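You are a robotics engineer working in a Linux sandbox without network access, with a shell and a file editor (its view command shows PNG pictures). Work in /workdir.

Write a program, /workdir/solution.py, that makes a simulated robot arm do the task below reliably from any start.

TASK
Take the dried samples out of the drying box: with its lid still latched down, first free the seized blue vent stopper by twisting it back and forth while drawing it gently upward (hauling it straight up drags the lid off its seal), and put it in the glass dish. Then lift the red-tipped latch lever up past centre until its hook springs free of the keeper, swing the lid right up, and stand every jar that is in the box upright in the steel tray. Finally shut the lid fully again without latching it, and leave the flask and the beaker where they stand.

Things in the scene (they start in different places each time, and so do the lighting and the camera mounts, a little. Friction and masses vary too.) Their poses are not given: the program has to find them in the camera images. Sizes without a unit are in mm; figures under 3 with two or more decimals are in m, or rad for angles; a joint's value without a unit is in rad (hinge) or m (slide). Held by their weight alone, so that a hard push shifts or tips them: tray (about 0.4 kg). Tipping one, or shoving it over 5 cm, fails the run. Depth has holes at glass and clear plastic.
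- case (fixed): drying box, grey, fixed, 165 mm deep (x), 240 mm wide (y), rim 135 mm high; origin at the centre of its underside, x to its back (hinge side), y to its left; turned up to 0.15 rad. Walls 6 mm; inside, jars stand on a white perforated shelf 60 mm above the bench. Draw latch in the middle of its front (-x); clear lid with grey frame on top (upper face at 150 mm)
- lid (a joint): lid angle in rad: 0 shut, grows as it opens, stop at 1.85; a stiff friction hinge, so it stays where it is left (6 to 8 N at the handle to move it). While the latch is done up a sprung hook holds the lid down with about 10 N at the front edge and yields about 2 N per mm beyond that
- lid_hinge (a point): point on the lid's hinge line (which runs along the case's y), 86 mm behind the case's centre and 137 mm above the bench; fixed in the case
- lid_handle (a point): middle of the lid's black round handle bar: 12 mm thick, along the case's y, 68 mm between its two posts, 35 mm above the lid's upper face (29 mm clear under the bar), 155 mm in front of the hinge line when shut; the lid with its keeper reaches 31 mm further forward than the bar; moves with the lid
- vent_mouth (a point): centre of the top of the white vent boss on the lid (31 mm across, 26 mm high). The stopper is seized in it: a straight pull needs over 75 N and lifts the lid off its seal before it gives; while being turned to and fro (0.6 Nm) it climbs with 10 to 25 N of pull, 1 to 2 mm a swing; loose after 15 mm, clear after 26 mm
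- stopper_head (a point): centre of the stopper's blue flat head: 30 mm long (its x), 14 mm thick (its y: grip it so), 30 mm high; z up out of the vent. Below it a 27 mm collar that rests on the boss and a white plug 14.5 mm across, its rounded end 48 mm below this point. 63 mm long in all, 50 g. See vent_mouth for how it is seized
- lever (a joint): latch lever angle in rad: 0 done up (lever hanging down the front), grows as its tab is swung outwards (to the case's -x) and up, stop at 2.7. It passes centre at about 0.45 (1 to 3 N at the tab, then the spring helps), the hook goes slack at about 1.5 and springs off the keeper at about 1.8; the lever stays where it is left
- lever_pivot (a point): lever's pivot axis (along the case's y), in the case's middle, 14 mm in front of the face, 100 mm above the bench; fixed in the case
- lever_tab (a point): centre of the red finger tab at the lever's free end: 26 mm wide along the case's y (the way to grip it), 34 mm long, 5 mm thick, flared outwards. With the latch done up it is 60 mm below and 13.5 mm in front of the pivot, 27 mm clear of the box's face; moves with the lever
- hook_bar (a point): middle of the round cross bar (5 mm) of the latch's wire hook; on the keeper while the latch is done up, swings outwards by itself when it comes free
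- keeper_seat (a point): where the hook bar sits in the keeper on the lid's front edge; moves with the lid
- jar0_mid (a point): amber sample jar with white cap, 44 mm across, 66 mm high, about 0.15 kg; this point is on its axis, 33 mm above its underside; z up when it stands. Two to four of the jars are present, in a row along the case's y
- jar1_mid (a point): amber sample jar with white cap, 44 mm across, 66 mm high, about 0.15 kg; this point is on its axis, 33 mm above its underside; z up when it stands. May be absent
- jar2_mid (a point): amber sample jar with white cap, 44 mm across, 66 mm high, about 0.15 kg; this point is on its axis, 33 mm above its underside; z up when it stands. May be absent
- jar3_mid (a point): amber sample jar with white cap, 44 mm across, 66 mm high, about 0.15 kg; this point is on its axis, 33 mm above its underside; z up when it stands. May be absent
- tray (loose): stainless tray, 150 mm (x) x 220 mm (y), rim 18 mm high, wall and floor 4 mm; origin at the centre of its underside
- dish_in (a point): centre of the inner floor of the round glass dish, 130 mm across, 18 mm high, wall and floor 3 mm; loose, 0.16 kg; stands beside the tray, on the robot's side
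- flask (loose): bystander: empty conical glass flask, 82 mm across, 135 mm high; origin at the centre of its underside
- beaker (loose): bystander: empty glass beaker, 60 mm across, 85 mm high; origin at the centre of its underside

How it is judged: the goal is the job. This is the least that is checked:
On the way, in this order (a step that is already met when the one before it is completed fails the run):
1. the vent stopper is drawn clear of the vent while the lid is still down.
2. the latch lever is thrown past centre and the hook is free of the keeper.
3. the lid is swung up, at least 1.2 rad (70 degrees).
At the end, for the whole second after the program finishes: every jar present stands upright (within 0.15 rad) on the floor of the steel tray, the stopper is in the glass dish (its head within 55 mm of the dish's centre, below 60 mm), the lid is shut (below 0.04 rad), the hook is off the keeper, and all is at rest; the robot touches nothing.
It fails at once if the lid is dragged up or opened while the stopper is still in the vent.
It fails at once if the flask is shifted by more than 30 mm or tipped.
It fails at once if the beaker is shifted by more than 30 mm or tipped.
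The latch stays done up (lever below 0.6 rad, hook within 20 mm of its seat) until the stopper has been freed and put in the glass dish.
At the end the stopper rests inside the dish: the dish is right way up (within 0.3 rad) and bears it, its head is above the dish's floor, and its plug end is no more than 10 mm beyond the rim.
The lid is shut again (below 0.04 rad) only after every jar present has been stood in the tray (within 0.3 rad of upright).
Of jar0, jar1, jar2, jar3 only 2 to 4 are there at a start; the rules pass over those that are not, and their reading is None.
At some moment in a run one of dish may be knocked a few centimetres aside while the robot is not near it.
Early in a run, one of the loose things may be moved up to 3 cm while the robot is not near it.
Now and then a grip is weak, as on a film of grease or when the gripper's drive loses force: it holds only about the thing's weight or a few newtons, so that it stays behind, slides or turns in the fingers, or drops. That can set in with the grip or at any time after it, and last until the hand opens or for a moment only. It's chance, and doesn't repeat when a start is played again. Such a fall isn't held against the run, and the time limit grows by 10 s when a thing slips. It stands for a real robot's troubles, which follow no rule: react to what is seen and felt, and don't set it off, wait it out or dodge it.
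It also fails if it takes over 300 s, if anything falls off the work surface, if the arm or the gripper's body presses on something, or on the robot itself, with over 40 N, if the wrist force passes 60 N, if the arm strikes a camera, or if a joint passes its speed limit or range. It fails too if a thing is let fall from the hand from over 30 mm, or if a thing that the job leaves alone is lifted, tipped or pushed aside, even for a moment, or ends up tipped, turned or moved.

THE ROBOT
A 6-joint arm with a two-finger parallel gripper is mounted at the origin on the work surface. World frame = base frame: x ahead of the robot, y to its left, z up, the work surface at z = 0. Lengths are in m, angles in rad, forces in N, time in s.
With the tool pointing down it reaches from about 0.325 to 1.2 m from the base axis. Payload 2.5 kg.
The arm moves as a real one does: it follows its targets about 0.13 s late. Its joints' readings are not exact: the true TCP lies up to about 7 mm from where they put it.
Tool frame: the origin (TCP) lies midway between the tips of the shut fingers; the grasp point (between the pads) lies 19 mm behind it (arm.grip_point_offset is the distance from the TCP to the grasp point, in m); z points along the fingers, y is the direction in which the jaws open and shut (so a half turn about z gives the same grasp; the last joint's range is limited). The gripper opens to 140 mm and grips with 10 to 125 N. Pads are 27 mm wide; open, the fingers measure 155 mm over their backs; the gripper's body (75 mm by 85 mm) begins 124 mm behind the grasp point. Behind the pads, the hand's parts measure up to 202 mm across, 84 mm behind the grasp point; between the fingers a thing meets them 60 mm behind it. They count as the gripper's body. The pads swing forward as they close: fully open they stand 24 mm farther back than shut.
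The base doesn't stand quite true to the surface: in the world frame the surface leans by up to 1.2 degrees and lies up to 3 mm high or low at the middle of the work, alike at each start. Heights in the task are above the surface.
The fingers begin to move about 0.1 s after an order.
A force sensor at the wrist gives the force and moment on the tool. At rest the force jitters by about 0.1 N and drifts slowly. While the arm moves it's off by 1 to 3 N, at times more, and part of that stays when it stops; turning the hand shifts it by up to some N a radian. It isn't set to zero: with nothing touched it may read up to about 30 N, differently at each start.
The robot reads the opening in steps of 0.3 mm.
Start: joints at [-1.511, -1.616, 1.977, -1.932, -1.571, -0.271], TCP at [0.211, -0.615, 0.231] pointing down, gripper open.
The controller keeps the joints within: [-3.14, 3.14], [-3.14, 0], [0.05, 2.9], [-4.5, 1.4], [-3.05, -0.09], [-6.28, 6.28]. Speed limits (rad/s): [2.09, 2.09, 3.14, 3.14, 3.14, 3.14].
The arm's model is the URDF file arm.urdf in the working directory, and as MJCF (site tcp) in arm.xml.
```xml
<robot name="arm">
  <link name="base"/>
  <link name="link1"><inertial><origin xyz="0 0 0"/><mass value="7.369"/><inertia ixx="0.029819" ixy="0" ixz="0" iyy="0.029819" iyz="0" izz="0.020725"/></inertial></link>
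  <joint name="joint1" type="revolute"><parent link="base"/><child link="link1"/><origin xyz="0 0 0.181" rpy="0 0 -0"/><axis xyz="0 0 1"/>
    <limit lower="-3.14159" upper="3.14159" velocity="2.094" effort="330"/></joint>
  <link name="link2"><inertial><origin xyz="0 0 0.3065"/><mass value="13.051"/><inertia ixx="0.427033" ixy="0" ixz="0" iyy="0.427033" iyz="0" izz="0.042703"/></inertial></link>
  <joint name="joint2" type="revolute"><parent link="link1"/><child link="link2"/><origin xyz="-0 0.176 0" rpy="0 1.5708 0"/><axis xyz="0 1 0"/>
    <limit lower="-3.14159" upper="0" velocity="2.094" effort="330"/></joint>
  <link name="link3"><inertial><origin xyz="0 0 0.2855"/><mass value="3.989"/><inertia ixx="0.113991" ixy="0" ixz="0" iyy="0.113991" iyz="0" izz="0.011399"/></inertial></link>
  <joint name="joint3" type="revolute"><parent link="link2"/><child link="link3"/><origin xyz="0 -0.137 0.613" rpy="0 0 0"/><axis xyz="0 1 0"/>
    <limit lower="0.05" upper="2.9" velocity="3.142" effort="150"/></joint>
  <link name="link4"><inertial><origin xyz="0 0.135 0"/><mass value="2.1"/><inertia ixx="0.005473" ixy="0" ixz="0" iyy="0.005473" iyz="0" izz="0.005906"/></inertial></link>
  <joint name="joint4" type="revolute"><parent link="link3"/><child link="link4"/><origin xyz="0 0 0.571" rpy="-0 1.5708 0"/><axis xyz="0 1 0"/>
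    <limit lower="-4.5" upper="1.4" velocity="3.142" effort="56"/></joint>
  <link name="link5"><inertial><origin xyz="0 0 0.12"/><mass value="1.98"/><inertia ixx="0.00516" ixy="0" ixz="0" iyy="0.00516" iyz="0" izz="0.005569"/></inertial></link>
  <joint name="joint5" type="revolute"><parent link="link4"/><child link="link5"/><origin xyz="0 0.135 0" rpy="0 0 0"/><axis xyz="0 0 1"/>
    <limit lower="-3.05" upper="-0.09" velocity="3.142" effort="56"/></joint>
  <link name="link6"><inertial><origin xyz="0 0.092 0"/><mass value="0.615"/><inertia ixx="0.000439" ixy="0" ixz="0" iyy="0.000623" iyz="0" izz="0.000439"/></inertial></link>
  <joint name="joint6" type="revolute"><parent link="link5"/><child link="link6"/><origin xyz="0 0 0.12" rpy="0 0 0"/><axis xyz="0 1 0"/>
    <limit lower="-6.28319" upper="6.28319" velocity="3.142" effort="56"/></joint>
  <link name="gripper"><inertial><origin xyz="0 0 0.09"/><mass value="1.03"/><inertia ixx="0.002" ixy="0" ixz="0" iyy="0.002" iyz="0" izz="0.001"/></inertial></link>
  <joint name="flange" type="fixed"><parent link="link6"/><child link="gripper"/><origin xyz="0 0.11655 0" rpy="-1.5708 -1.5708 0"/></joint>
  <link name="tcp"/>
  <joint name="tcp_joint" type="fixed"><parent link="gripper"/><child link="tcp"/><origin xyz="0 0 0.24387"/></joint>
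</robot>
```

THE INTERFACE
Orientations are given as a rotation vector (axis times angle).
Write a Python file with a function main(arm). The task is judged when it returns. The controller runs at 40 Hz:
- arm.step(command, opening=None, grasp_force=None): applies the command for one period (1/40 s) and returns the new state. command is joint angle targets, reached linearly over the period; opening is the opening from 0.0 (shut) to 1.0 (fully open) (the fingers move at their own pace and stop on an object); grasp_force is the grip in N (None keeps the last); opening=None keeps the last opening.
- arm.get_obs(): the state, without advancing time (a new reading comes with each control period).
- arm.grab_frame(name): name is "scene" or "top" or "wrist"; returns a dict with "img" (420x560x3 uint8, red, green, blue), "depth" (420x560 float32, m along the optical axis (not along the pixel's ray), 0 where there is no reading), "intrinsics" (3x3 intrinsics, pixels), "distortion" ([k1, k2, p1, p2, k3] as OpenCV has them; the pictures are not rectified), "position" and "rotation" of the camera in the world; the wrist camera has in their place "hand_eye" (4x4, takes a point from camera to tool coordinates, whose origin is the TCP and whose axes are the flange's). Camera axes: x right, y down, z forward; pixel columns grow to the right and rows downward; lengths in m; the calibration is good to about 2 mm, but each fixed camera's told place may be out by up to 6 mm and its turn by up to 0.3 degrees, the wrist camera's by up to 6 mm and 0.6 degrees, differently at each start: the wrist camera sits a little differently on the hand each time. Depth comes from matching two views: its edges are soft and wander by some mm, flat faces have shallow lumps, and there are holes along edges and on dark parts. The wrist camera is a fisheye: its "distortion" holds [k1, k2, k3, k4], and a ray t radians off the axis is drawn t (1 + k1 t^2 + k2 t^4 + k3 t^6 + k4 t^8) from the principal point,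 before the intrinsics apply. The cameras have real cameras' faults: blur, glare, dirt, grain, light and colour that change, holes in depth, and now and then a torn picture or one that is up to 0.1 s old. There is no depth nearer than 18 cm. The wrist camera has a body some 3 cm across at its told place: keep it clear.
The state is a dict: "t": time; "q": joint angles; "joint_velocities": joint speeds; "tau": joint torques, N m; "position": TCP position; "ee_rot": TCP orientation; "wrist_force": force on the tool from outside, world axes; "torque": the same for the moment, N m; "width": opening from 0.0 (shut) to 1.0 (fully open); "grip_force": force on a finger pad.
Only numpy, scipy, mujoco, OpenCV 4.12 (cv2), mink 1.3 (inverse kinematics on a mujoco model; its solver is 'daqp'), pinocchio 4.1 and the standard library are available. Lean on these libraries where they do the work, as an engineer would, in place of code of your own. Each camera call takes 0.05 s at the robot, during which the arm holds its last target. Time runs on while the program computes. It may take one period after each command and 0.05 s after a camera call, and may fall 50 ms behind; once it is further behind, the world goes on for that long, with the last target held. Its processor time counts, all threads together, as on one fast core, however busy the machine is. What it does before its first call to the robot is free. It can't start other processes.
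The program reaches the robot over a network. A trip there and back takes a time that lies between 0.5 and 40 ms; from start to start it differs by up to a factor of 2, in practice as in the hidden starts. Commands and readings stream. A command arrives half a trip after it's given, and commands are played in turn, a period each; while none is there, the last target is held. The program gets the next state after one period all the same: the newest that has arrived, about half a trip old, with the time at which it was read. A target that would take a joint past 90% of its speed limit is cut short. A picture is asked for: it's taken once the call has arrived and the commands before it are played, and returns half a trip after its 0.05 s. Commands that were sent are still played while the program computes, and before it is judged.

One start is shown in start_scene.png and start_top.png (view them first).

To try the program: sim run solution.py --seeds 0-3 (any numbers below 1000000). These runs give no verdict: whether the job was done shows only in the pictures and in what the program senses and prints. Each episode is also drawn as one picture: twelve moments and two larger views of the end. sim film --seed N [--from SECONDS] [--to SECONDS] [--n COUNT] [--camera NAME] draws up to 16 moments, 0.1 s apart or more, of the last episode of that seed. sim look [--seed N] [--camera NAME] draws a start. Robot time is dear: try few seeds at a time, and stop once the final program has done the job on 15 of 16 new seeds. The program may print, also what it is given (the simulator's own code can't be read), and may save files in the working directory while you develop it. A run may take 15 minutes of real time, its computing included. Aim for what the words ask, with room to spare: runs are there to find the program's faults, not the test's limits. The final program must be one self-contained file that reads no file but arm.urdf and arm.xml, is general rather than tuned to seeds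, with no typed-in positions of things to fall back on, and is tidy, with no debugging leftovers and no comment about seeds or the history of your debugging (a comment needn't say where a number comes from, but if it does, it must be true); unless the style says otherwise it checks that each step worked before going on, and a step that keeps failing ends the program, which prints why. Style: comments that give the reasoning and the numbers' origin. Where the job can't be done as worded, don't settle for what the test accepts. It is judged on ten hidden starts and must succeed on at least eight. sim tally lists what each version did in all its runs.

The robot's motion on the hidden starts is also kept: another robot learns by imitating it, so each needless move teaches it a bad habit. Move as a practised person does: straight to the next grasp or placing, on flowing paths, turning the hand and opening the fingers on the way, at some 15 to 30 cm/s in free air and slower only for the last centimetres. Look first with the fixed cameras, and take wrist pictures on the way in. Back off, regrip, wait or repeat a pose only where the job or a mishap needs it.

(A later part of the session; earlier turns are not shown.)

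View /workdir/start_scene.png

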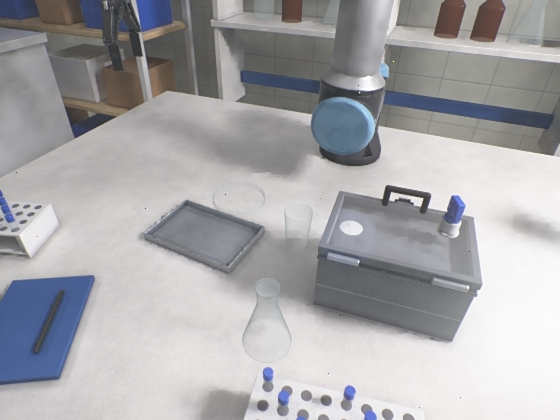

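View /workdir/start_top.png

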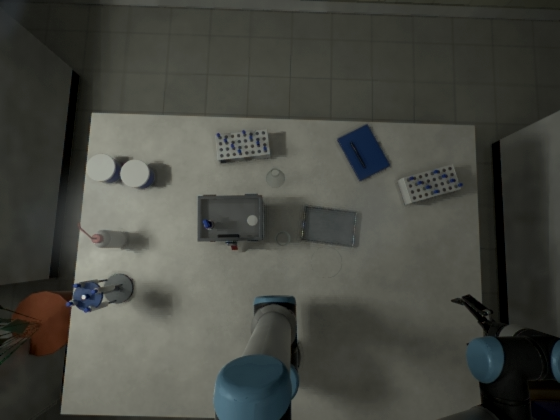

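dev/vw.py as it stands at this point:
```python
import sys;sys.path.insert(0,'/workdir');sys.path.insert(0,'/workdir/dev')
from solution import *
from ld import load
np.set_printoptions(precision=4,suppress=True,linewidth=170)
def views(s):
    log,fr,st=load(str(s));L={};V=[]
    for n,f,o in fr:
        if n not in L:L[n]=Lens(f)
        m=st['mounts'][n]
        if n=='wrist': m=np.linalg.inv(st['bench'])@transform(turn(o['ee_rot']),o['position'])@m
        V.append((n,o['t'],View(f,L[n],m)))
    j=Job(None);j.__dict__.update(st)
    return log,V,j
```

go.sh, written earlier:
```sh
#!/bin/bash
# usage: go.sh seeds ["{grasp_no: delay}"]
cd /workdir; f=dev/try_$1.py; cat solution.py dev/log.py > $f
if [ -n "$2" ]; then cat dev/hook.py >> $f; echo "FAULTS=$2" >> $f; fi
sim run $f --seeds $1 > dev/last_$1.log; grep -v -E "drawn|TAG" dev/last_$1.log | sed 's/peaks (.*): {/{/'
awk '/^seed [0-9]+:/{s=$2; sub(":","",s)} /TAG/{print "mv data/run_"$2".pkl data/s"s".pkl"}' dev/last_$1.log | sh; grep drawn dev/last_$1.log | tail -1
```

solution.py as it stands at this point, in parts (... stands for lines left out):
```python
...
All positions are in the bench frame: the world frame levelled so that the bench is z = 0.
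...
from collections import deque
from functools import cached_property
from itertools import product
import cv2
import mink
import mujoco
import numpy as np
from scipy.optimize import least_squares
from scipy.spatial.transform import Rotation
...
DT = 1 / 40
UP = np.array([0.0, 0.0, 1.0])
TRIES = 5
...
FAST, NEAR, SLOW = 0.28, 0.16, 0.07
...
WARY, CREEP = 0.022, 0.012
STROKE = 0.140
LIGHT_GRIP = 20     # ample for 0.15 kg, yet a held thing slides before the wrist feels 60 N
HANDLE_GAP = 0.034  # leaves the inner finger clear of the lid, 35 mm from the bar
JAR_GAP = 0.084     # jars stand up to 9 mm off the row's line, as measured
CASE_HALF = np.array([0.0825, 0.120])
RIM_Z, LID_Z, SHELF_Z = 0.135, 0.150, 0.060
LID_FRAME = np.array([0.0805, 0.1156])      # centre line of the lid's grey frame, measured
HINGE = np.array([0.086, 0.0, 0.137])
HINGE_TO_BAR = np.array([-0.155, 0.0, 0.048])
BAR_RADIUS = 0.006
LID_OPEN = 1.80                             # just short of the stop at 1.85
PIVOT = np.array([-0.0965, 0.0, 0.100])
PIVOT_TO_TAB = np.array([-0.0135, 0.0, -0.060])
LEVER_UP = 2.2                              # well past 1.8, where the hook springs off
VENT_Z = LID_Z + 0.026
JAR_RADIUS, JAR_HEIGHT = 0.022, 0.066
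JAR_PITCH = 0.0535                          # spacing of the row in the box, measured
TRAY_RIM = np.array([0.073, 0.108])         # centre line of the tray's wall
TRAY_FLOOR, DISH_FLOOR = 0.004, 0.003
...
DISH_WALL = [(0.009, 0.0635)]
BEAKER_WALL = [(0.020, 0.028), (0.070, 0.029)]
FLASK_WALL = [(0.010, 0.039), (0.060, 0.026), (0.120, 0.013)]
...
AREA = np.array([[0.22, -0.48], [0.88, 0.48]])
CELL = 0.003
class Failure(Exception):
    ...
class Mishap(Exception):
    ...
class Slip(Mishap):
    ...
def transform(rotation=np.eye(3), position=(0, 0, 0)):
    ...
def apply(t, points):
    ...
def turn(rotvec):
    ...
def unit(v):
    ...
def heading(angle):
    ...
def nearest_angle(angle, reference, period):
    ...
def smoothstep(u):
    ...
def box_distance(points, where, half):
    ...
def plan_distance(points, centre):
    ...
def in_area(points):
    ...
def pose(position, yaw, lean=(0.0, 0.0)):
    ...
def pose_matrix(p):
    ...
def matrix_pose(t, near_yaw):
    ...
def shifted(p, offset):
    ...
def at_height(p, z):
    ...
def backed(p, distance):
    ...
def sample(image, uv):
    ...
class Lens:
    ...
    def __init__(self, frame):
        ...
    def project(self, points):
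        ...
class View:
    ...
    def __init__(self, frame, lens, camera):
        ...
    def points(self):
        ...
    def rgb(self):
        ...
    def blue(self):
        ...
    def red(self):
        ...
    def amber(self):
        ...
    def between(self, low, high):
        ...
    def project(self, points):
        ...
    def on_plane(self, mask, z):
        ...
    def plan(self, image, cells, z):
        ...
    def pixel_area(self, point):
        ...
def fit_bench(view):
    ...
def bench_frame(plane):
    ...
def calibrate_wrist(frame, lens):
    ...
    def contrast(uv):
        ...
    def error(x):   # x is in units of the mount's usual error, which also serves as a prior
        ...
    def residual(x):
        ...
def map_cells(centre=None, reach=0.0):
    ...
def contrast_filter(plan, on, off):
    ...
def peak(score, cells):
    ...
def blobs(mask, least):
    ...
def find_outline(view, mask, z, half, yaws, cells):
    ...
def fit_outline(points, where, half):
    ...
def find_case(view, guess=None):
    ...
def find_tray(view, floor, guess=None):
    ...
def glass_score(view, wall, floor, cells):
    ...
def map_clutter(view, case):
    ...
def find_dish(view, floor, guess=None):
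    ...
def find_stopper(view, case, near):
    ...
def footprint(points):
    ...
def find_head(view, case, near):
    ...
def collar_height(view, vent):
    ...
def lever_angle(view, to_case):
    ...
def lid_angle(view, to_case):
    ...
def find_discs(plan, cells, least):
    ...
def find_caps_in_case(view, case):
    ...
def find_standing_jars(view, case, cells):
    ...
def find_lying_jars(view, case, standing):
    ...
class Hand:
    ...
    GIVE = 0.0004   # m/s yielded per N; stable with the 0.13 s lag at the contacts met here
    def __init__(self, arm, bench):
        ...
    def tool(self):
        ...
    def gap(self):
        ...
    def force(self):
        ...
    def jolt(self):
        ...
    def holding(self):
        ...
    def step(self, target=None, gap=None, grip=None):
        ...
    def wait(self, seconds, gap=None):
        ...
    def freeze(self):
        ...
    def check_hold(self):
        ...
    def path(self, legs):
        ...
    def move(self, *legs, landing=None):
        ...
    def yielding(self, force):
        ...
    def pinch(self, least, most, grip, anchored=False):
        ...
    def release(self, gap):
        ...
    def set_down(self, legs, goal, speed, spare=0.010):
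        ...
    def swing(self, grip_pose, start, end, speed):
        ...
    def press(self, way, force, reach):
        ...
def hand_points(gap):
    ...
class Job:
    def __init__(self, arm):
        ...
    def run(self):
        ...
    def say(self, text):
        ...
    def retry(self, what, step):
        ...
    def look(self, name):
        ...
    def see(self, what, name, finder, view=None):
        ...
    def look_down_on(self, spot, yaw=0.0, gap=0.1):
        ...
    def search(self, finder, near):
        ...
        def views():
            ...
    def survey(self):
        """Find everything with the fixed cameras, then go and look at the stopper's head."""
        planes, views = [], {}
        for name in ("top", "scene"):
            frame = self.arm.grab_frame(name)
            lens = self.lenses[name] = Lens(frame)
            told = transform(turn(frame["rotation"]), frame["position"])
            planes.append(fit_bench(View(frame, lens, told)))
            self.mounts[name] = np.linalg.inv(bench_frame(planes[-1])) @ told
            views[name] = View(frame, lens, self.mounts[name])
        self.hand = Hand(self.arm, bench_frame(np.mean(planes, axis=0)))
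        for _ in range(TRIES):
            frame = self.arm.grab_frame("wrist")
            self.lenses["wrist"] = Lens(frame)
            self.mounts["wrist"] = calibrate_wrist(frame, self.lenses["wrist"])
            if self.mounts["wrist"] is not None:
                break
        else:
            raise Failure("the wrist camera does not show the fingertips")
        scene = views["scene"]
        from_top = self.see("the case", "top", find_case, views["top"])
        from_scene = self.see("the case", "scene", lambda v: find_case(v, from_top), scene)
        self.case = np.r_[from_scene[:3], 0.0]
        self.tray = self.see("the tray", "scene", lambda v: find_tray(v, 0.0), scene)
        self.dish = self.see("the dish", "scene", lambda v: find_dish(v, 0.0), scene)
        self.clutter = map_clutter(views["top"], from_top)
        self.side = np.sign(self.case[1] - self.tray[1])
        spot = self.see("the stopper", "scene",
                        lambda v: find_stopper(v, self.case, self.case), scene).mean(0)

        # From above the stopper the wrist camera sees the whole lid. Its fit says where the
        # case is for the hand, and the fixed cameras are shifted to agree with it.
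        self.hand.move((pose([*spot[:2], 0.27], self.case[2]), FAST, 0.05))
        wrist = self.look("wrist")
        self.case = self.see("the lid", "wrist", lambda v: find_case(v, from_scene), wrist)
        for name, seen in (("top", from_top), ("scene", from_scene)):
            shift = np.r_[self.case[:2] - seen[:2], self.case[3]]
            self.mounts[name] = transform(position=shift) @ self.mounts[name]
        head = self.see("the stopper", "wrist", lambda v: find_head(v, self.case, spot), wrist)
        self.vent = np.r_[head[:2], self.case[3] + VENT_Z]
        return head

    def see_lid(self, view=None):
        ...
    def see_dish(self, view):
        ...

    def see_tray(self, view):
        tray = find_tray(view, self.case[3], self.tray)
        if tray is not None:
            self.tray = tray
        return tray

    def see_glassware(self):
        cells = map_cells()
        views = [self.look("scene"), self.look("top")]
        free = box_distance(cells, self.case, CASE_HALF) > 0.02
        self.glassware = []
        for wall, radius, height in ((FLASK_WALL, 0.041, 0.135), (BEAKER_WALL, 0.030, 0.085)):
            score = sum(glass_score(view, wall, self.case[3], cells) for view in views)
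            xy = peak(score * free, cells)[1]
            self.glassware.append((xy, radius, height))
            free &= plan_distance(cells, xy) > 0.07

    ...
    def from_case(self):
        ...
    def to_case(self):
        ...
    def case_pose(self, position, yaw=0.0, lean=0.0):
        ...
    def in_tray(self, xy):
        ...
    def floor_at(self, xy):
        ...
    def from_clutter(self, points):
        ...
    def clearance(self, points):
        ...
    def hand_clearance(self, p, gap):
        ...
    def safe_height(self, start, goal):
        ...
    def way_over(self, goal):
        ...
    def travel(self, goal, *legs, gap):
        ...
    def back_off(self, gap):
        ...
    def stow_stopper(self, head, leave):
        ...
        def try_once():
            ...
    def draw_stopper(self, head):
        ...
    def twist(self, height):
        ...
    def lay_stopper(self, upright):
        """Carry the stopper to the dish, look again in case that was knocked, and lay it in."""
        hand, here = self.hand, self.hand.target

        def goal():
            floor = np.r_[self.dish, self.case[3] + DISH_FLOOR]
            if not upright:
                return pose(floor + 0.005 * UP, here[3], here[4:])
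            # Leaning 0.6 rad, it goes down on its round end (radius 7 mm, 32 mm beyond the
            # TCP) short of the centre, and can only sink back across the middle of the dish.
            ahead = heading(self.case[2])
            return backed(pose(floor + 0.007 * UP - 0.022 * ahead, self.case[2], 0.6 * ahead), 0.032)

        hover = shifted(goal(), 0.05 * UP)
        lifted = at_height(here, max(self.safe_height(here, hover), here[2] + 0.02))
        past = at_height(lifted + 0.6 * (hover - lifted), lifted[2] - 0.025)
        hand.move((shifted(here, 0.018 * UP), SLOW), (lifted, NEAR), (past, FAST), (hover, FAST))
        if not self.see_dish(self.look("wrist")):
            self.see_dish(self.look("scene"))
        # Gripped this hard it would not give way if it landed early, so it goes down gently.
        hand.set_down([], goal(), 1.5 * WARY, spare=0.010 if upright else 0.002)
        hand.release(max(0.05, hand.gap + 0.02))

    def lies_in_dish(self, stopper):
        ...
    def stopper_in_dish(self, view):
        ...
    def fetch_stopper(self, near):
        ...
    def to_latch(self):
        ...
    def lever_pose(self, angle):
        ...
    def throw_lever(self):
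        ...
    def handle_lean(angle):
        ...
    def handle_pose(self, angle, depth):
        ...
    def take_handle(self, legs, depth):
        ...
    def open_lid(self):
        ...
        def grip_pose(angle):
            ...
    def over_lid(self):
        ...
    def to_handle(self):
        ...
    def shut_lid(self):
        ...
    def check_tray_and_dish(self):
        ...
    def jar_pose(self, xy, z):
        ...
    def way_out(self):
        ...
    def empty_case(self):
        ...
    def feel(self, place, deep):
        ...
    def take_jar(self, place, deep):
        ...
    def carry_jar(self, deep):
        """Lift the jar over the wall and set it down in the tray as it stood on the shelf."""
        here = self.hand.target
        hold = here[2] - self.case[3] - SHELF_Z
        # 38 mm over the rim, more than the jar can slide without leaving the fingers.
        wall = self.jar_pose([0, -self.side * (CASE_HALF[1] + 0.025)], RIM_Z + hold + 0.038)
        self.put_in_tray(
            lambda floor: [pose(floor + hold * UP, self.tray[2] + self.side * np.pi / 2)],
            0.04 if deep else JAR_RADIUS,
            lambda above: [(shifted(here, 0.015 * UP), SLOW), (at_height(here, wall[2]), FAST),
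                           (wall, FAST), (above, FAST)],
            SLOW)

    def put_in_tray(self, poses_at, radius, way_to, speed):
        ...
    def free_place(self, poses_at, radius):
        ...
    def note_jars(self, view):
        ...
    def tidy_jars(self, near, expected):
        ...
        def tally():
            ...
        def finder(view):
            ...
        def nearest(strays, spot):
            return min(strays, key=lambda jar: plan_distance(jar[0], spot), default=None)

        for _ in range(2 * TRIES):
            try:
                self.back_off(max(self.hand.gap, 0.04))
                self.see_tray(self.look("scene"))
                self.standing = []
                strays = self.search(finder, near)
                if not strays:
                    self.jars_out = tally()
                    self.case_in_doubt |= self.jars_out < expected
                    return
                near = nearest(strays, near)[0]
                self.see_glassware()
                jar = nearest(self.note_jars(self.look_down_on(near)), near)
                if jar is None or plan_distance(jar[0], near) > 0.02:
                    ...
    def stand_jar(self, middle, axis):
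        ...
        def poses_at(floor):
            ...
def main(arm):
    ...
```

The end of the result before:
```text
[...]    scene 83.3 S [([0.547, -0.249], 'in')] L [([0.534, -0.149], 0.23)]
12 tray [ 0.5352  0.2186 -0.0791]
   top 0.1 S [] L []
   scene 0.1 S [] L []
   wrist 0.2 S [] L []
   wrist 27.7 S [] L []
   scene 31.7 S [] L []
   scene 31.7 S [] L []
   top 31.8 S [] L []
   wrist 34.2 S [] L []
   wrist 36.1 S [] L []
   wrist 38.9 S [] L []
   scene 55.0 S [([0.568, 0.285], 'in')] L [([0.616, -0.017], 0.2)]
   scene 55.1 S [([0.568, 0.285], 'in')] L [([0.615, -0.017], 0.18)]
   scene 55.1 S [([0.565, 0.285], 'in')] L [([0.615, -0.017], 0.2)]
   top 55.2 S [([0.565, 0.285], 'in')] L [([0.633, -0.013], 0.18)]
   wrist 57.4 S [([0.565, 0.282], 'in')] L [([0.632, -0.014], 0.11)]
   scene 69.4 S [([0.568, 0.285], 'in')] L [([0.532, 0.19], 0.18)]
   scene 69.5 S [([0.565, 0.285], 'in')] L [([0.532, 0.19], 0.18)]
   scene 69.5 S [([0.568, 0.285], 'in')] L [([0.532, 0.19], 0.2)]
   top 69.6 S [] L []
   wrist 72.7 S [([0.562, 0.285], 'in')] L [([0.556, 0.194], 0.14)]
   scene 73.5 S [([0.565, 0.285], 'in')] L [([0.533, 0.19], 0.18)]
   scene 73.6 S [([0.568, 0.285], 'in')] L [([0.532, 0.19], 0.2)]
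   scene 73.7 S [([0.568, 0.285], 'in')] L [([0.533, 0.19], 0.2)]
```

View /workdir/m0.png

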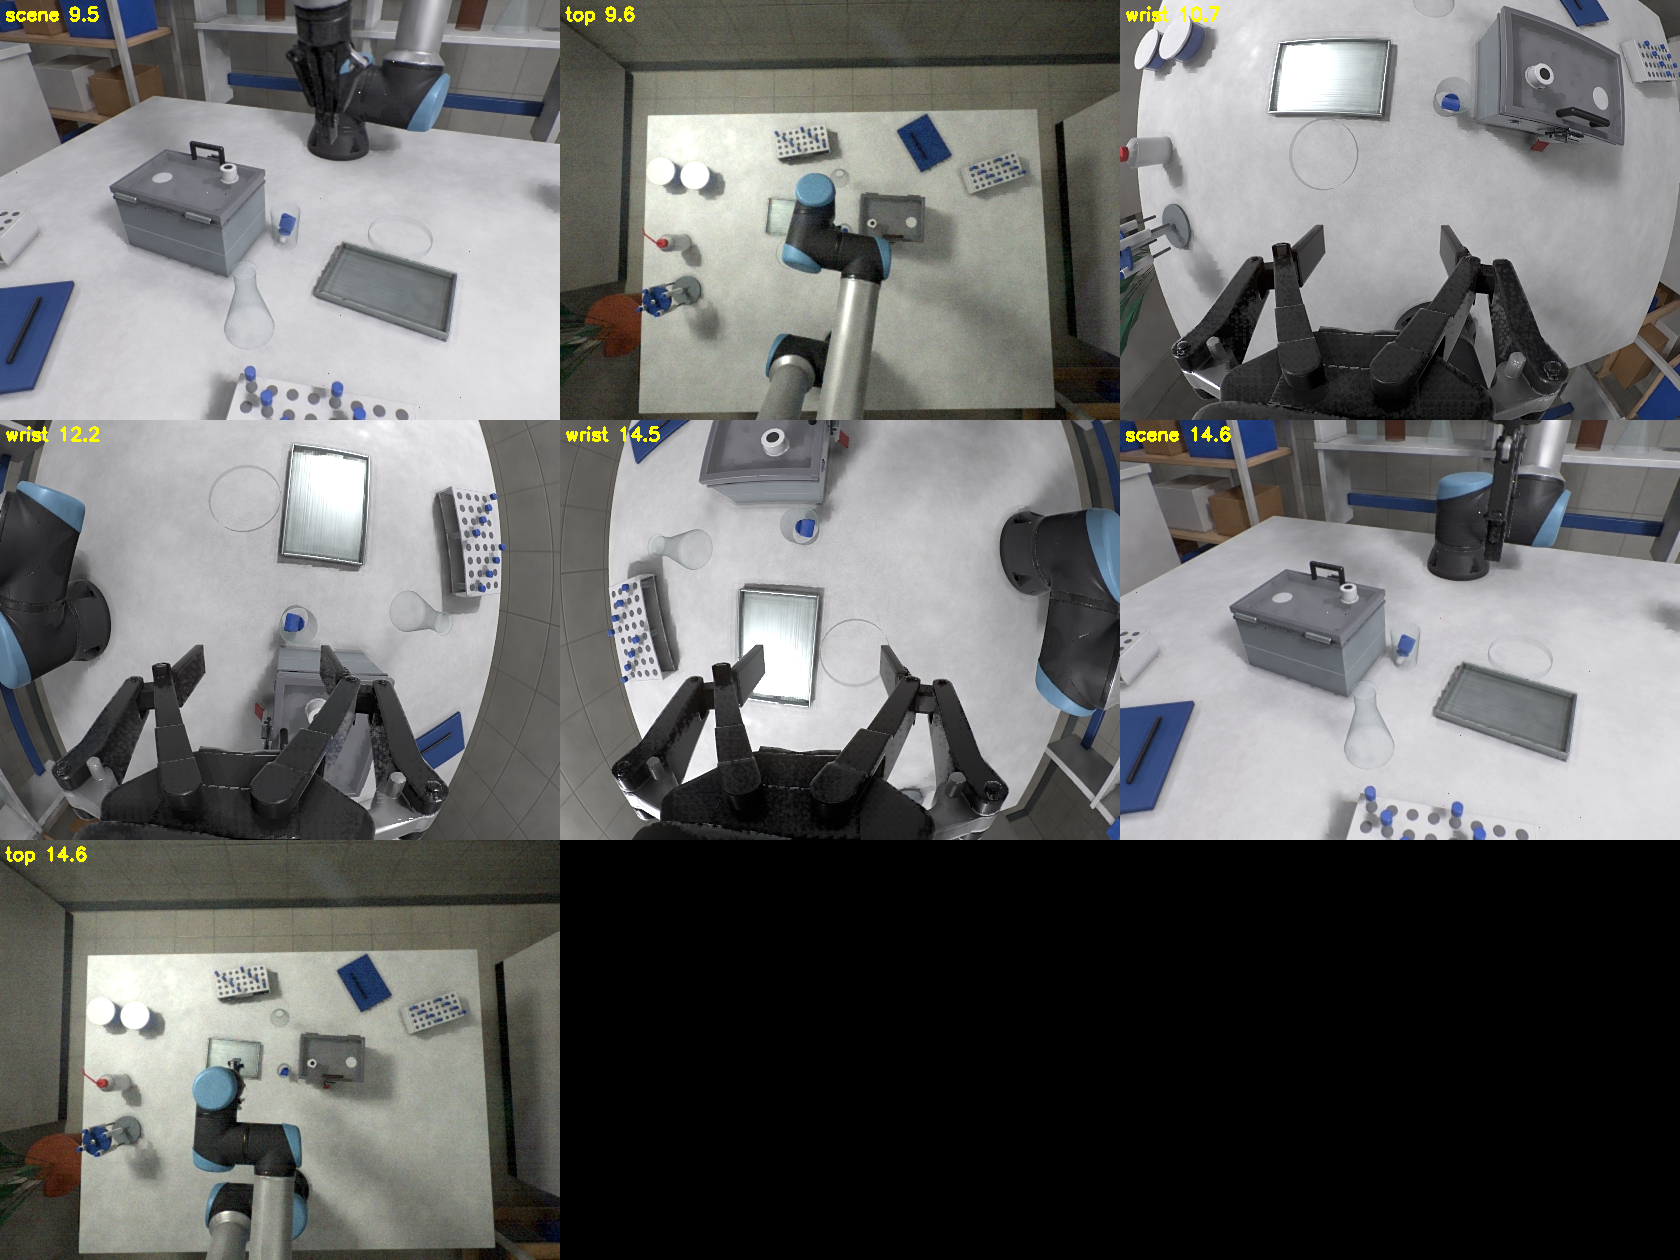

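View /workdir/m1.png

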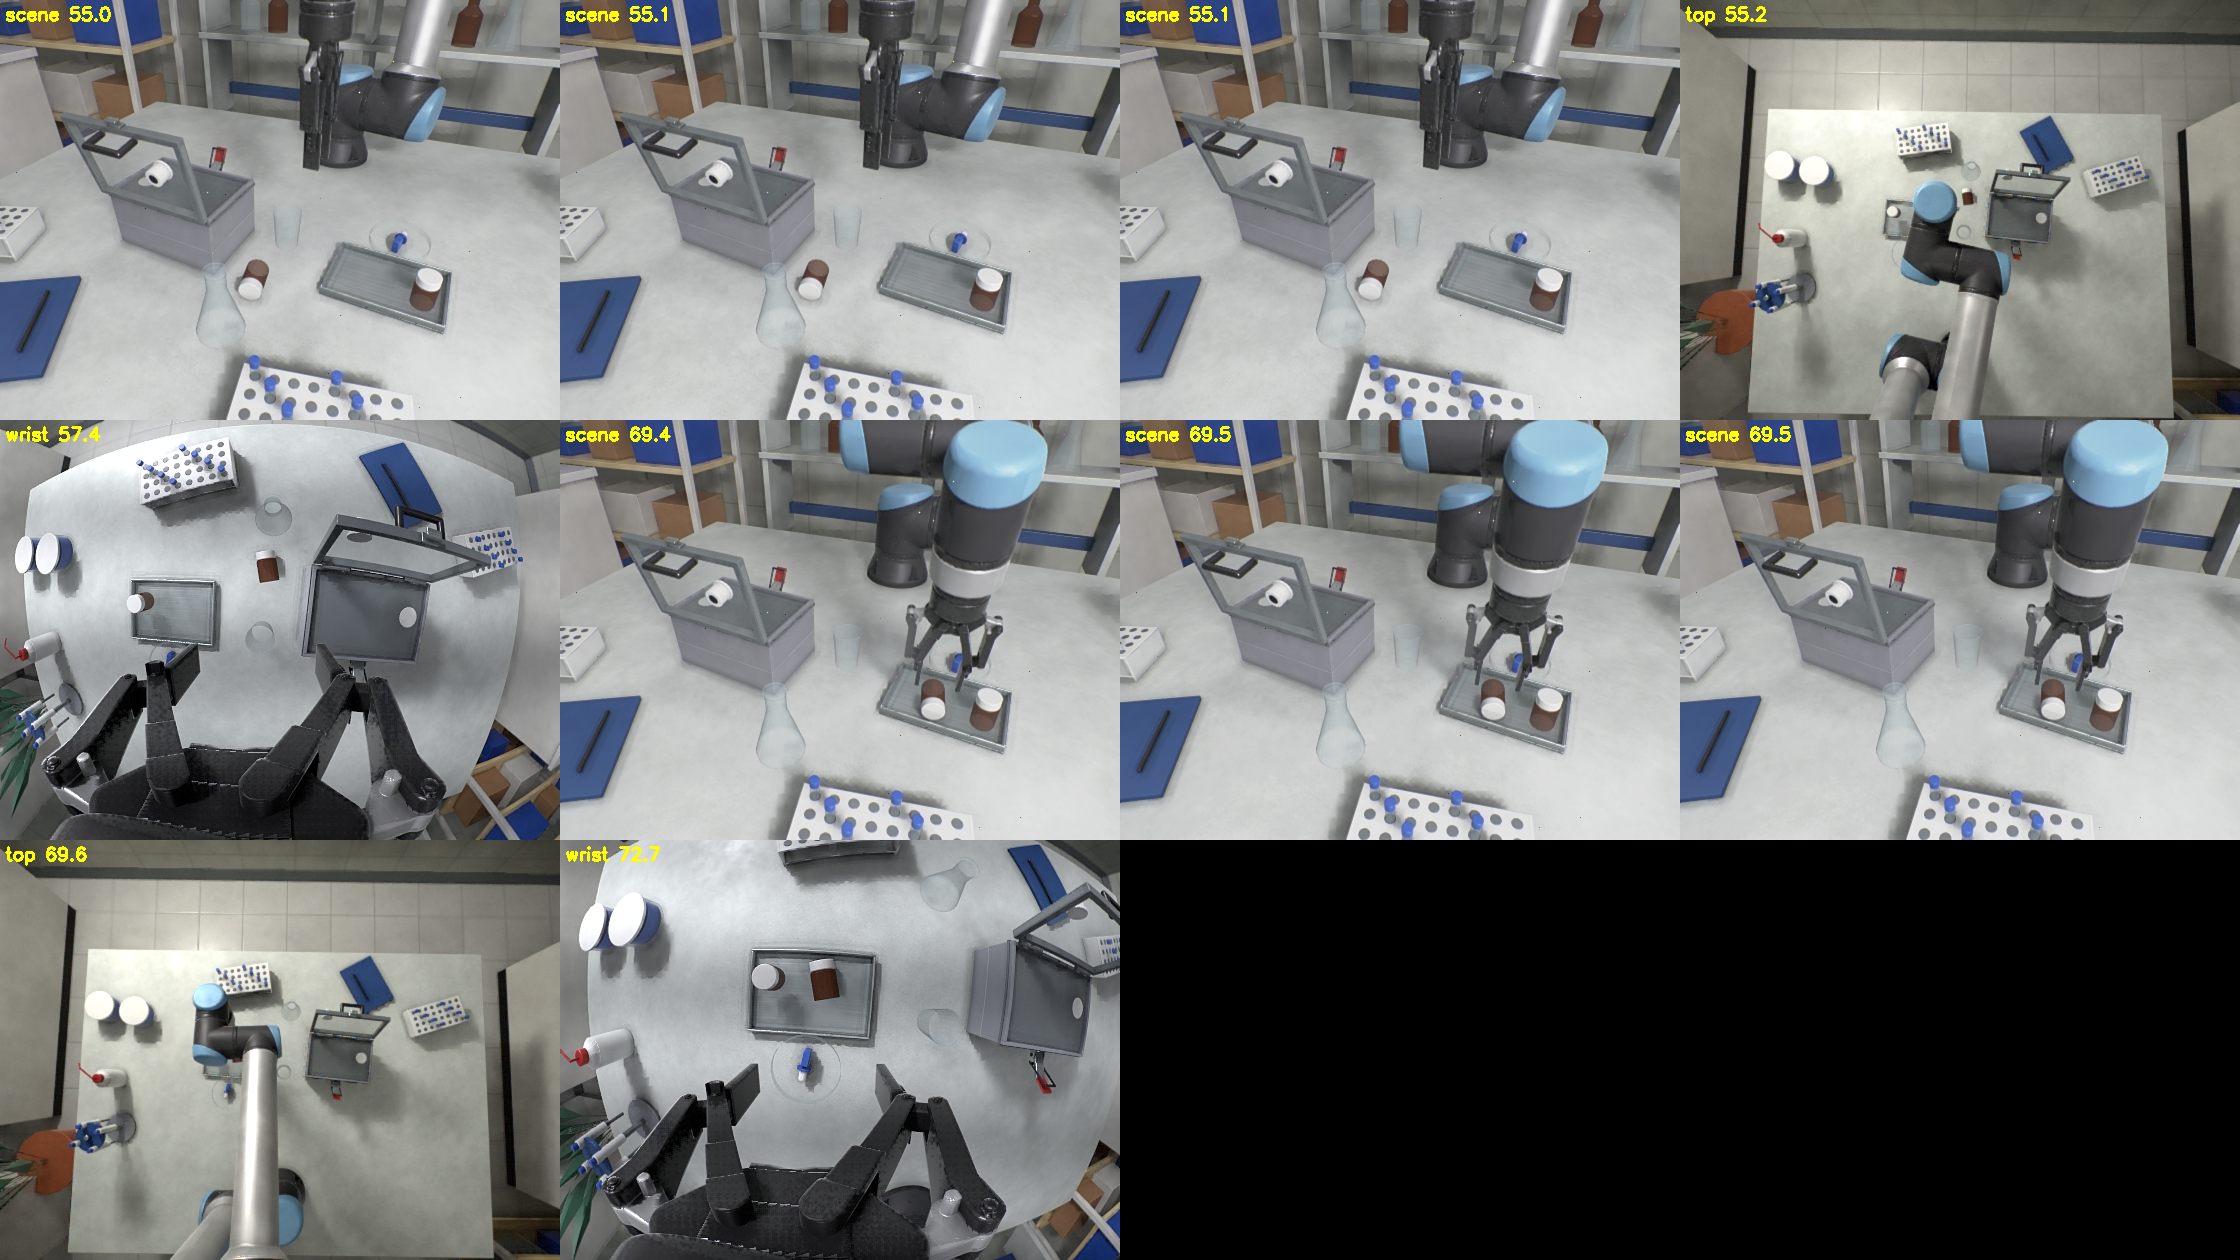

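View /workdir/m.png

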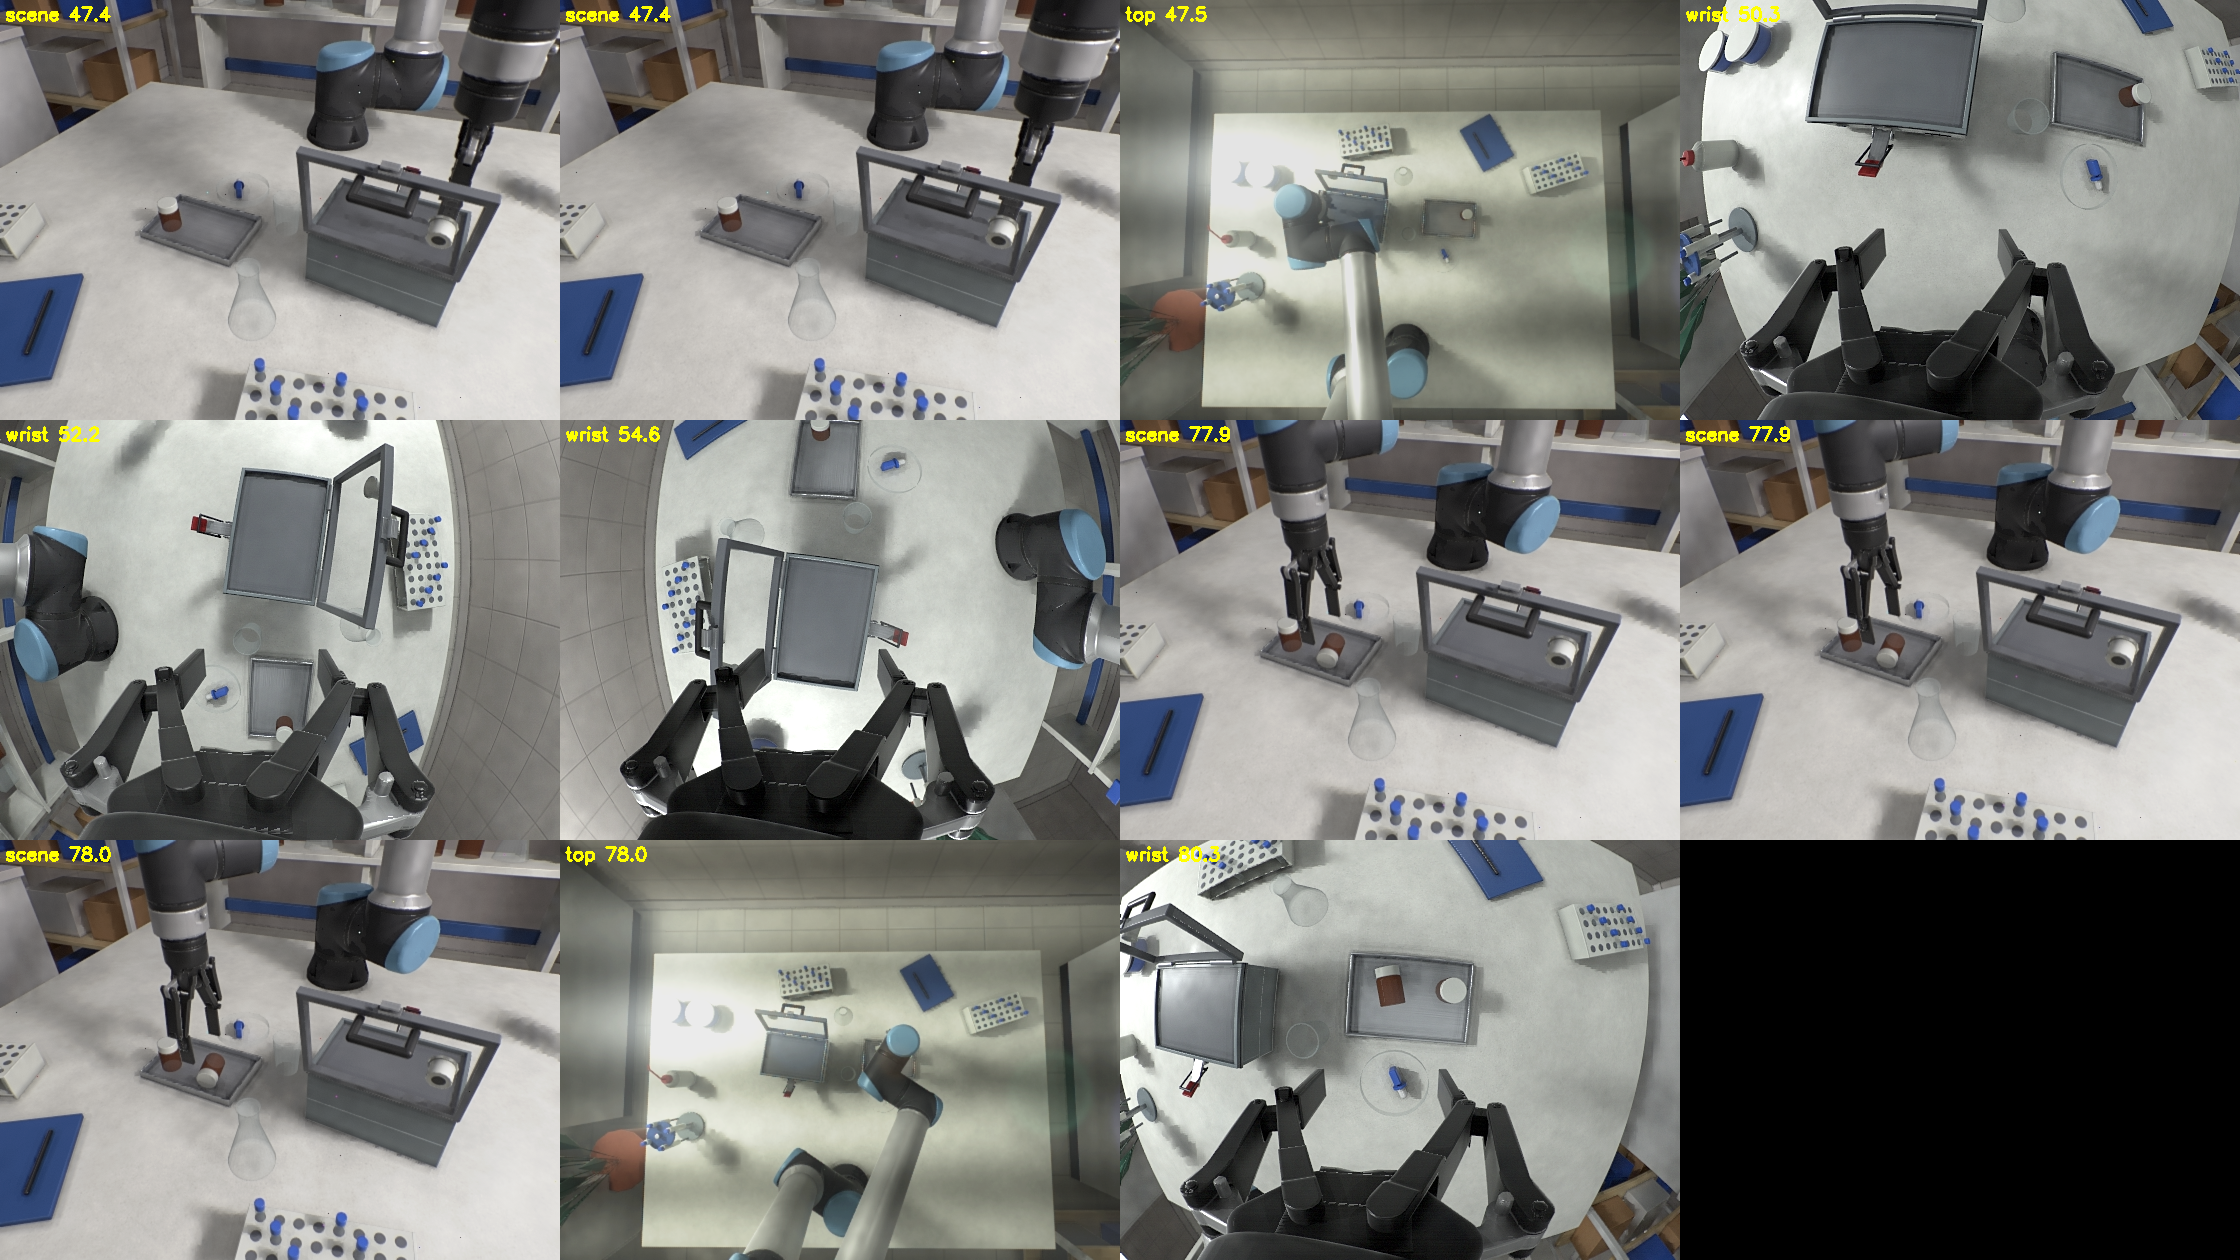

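```bash
cd /workdir; python - <<'E'
s=open('solution.py').read()
def rep(a,b,new):
    global s
    i=s.index(a); j=s.index(b,i); s=s[:i]+new+s[j:]
def sub(a,b):
    global s
    assert a in s,a; s=s.replace(a,b)
sub("plan_distance(jar[0], near) > 0.02:","plan_distance(jar[0], near) > 0.08:")
sub('''    def see_glassware(self):
        cells = map_cells()
        views = [self.look("scene"), self.look("top")]
''','''    def see_glassware(self, *views):
        cells = map_cells()
        views = views or (self.look("scene"), self.look("top"))
''')
sub("        self.side = np.sign(",'        self.see_glassware(*views.values())\n        self.side = np.sign(')
rep("        past = at_height(","        if not self.see_dish(self.look(\"wrist\"))",'''        past = at_height(lifted + 0.6 * (hover - lifted), lifted[2] - 0.025)
        beaker = self.glassware[-1][0]
        if (here[1] - beaker[1]) * (hover[1] - beaker[1]) < 0:
            past[:2] = beaker + [0.085, 0]      # behind the beaker: it must not drop in there
        hand.move((shifted(here, 0.018 * UP), SLOW), (lifted, NEAR), (past, FAST), (hover, FAST))
''')
sub("wall = self.jar_pose([0, -self.side * (CASE_HALF[1] + 0.025)]","wall = self.jar_pose([0.015, -self.side * (CASE_HALF[1] + 0.025)]")
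open('solution.py','w').write(s)
E
dev/go.sh 11 "{5:0.95}" > b.log & dev/go.sh 12 "{4:1.45}" > a.log & dev/go.sh 13 "{1:4.3,6:1.6}" > c.log;wait; cat a.log b.log c.log
```

```text
seed 12: ran (80.99 s, 1.01 s of it while the program computed)
  {'wrist_N': 25.49, 'joint_speed': 0.66}
  printed:
    31.2 s: INJECT [ 0.567 -0.003  0.195]
    31.8 s: carrying a jar: it slipped out of the fingers
    79.0 s: done: 4 jars in the tray, stopper in the dish, lid shut
1 run
seed 12 drawn, picture: /workdir/pics/film_34_12.png
seed 11: stopped at 91.67 s: the arm or the gripper's body pressed on something with over 40 N (91.67 s, 0.43 s of it while the program computed)
  {'wrist_N': 19.46, 'joint_speed': 0.62}
  printed:
    42.6 s: INJECT [0.545 0.274 0.191]
    43.2 s: carrying a jar: it slipped out of the fingers
1 run
seed 11 drawn, picture: /workdir/pics/film_33_11.png
seed 13: ran (94.65 s, 1.53 s of it while the program computed)
  {'wrist_N': 23.33, 'joint_speed': 0.66}
  printed:
    9.0 s: INJECT [ 0.536 -0.072  0.247]
    9.6 s: trying to put the stopper in the dish: it slipped out of the fingers
    52.6 s: INJECT [ 0.552 -0.087  0.209]
    53.2 s: carrying a jar: it slipped out of the fingers
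    92.6 s: done: 2 jars in the tray, stopper in the dish, lid shut
1 run
seed 13 drawn, picture: /workdir/pics/film_32_13.png
```

```bash
cd /workdir; sim film --seed 11 --from 84 --to 91.7 --n 12; sim film --seed 13 --from 52 --to 86 --n 16
```

View /workdir/pics/film_33_11.png

View /workdir/pics/part_6_13.png

```text
picture: /workdir/pics/part_5_11.png
picture: /workdir/pics/part_6_13.png
```

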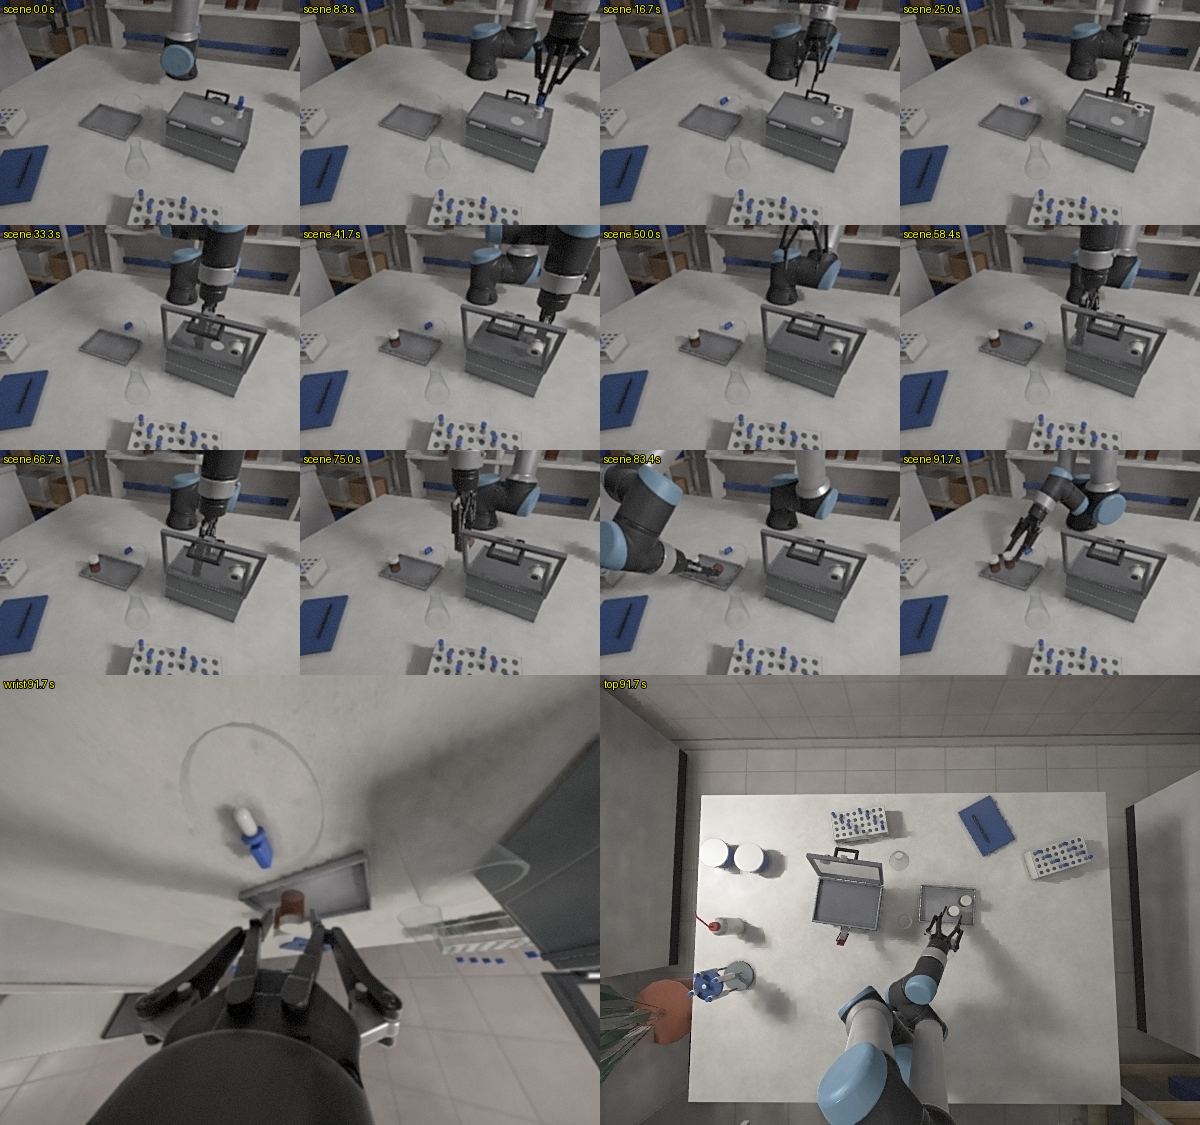

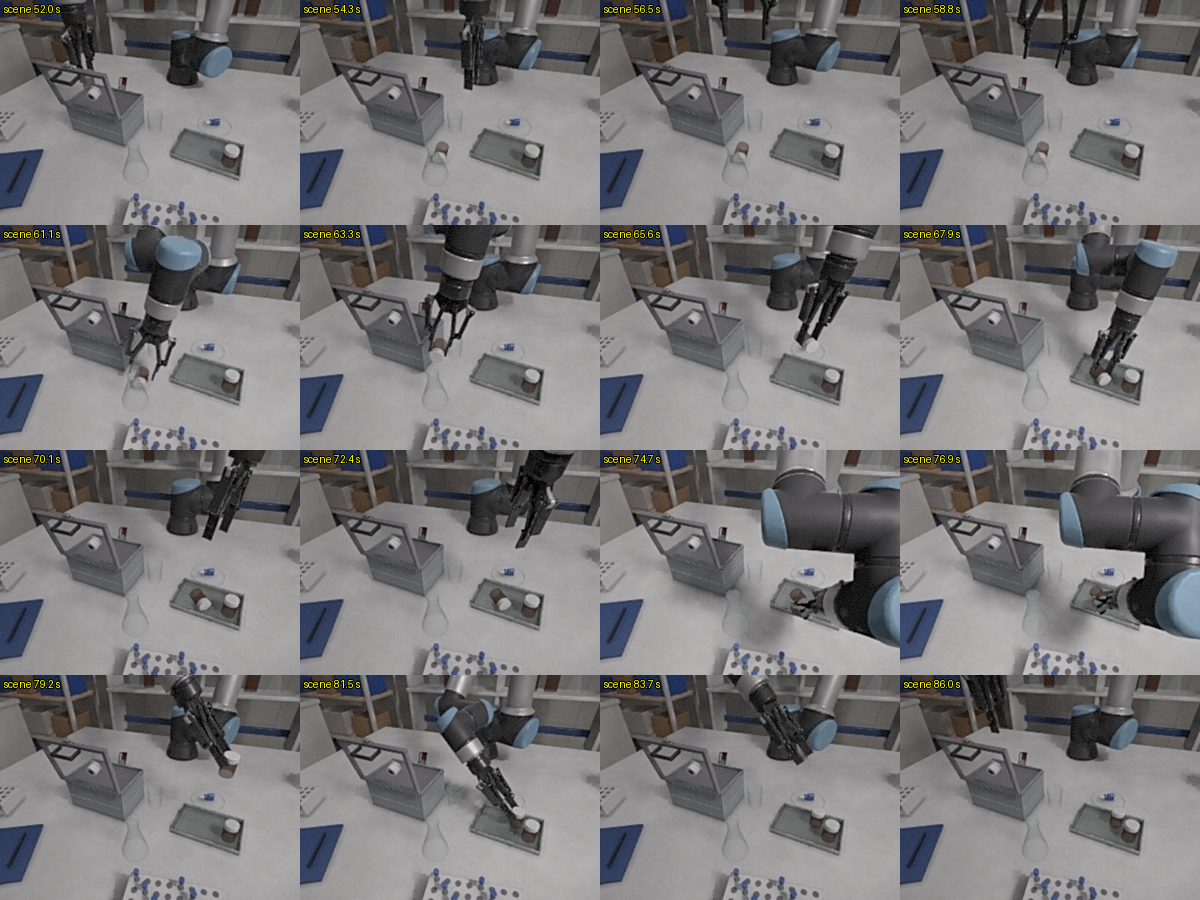

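```bash
cd /workdir; cat > dev/t4.py <<'E'
from vw import *
m=mujoco.MjModel.from_xml_path('arm.xml');d=mujoco.MjData(m)
def seg(a,b,n=12): return np.linspace(a,b,n)
def selfd(q):
    d.qpos[:]=q;mujoco.mj_kinematics(m,d);X=d.xpos;R=d.xmat.reshape(-1,3,3)
    up=np.vstack([seg(X[2],X[2]+R[2][:,2]*.613,30),seg([0,0,0],X[1]),seg(X[1],X[2]+R[2][:,1]*.04)])
    w=np.vstack([seg(X[4],X[5]),seg(X[5]-R[5][:,2]*.04,X[6]),seg(X[6]-R[6][:,1]*.04,X[7]),seg(X[7],d.site_xpos[0])])
    return np.linalg.norm(up[:,None]-w,axis=2).min()
class A:
    def __init__(s): s.q=np.array([-1.511,-1.616,1.977,-1.932,-1.571,-.271])
    def get_obs(s):
        d.qpos[:]=s.q;mujoco.mj_kinematics(m,d);return dict(q=s.q,position=d.site_xpos[0].copy(),ee_rot=Rotation.from_matrix(d.site_xmat[0].reshape(3,3)).as_rotvec(),wrist_force=np.zeros(3),width=1,t=0)
    def step(s,q,*a): s.q=np.array(q);return s.get_obs()
for s in (6,7,8,9,10,12,13):
    log,V,j=views(s);D=np.array([selfd(l['q']) for l in log[::4]]);print(s,D.min().round(3),round(log[4*D.argmin()]['t'],1),np.max([l['q'] for l in log],0).round(2),np.min([l['q'] for l in log],0).round(2))
for ang in (2.7,2.3,1.9,-2.8,-2.4,-2.0):
  for back in(0,.07):
    a=A();h=Hand(a,np.eye(4));g=backed(pose([.51,-.205,.035],0,.8*heading(ang)),back);h.move((pose([.5,-.2,.25],0),.3),(g,.3));print(ang,back,selfd(a.q).round(3),a.q.round(2),np.hypot(*apply(pose_matrix(g),-(.43-back)*UP)[:2]).round(3))
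E
python dev/t4.py
```

```text
6 0.191 18.8 [ 0.18 -1.21  2.73 -1.2  -1.5   0.93] [-1.51 -2.32  1.28 -2.9  -1.88 -2.25]
7 0.175 16.6 [ 0.19 -1.21  2.76 -1.23 -1.22  1.7 ] [-1.51 -2.37  1.29 -2.62 -1.73 -1.17]
8 0.186 19.1 [ 0.23 -1.19  2.73 -1.19 -1.47  0.69] [-1.51 -2.31  1.25 -2.91 -1.94 -2.27]
9 0.202 16.5 [ 0.15 -1.22  2.71 -1.25 -1.19  1.64] [-1.51 -2.34  1.3  -2.55 -1.77 -1.29]
10 0.181 47.4 [ 0.17 -1.21  2.76 -1.19 -1.05  0.94] [-1.51 -2.3   1.28 -3.75 -1.88 -3.07]
12 0.154 47.0 [ 0.17 -0.99  2.81 -1.16 -1.21  3.06] [-1.51 -2.34  1.27 -3.77 -2.   -1.09]
13 0.174 28.1 [ 0.18 -1.03  2.76 -1.1  -0.78  2.85] [-1.51 -2.39  1.3  -2.6  -1.81 -1.11]
2.7 0 0.114 [-0.96 -1.34  2.9  -3.86 -1.21 -0.82] 0.242
2.7 0.07 0.099 [-1.02 -1.92  2.9  -3.21 -1.2  -0.89] 0.242
2.3 0 0.172 [-0.58 -1.3   2.8  -3.86 -1.76 -0.65] 0.306
2.3 0.07 0.137 [-0.52 -1.59  2.85 -3.6  -1.8  -0.62] 0.306
1.9 0 0.243 [-0.33 -1.33  2.65 -3.45 -2.18 -0.5 ] 0.419
1.9 0.07 0.237 [-0.22 -1.52  2.65 -3.19 -2.23 -0.39] 0.419
-2.8 0 0.202 [-1.29 -1.64  2.7  -2.58 -0.77 -1.31] 0.378
-2.8 0.07 0.226 [-1.43 -1.87  2.67 -2.16 -0.79 -1.51] 0.378
-2.4 0 0.311 [-1.23 -1.54  2.49 -2.13 -0.85 -1.38] 0.501
-2.4 0.07 0.34 [-1.33 -1.64  2.43 -1.9  -0.89 -1.49] 0.501
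-2.0 0 0.4 [-1.13 -1.41  2.27 -1.85 -0.99 -1.31] 0.618
-2.0 0.07 0.429 [-1.19 -1.45  2.19 -1.69 -1.02 -1.37] 0.618
```

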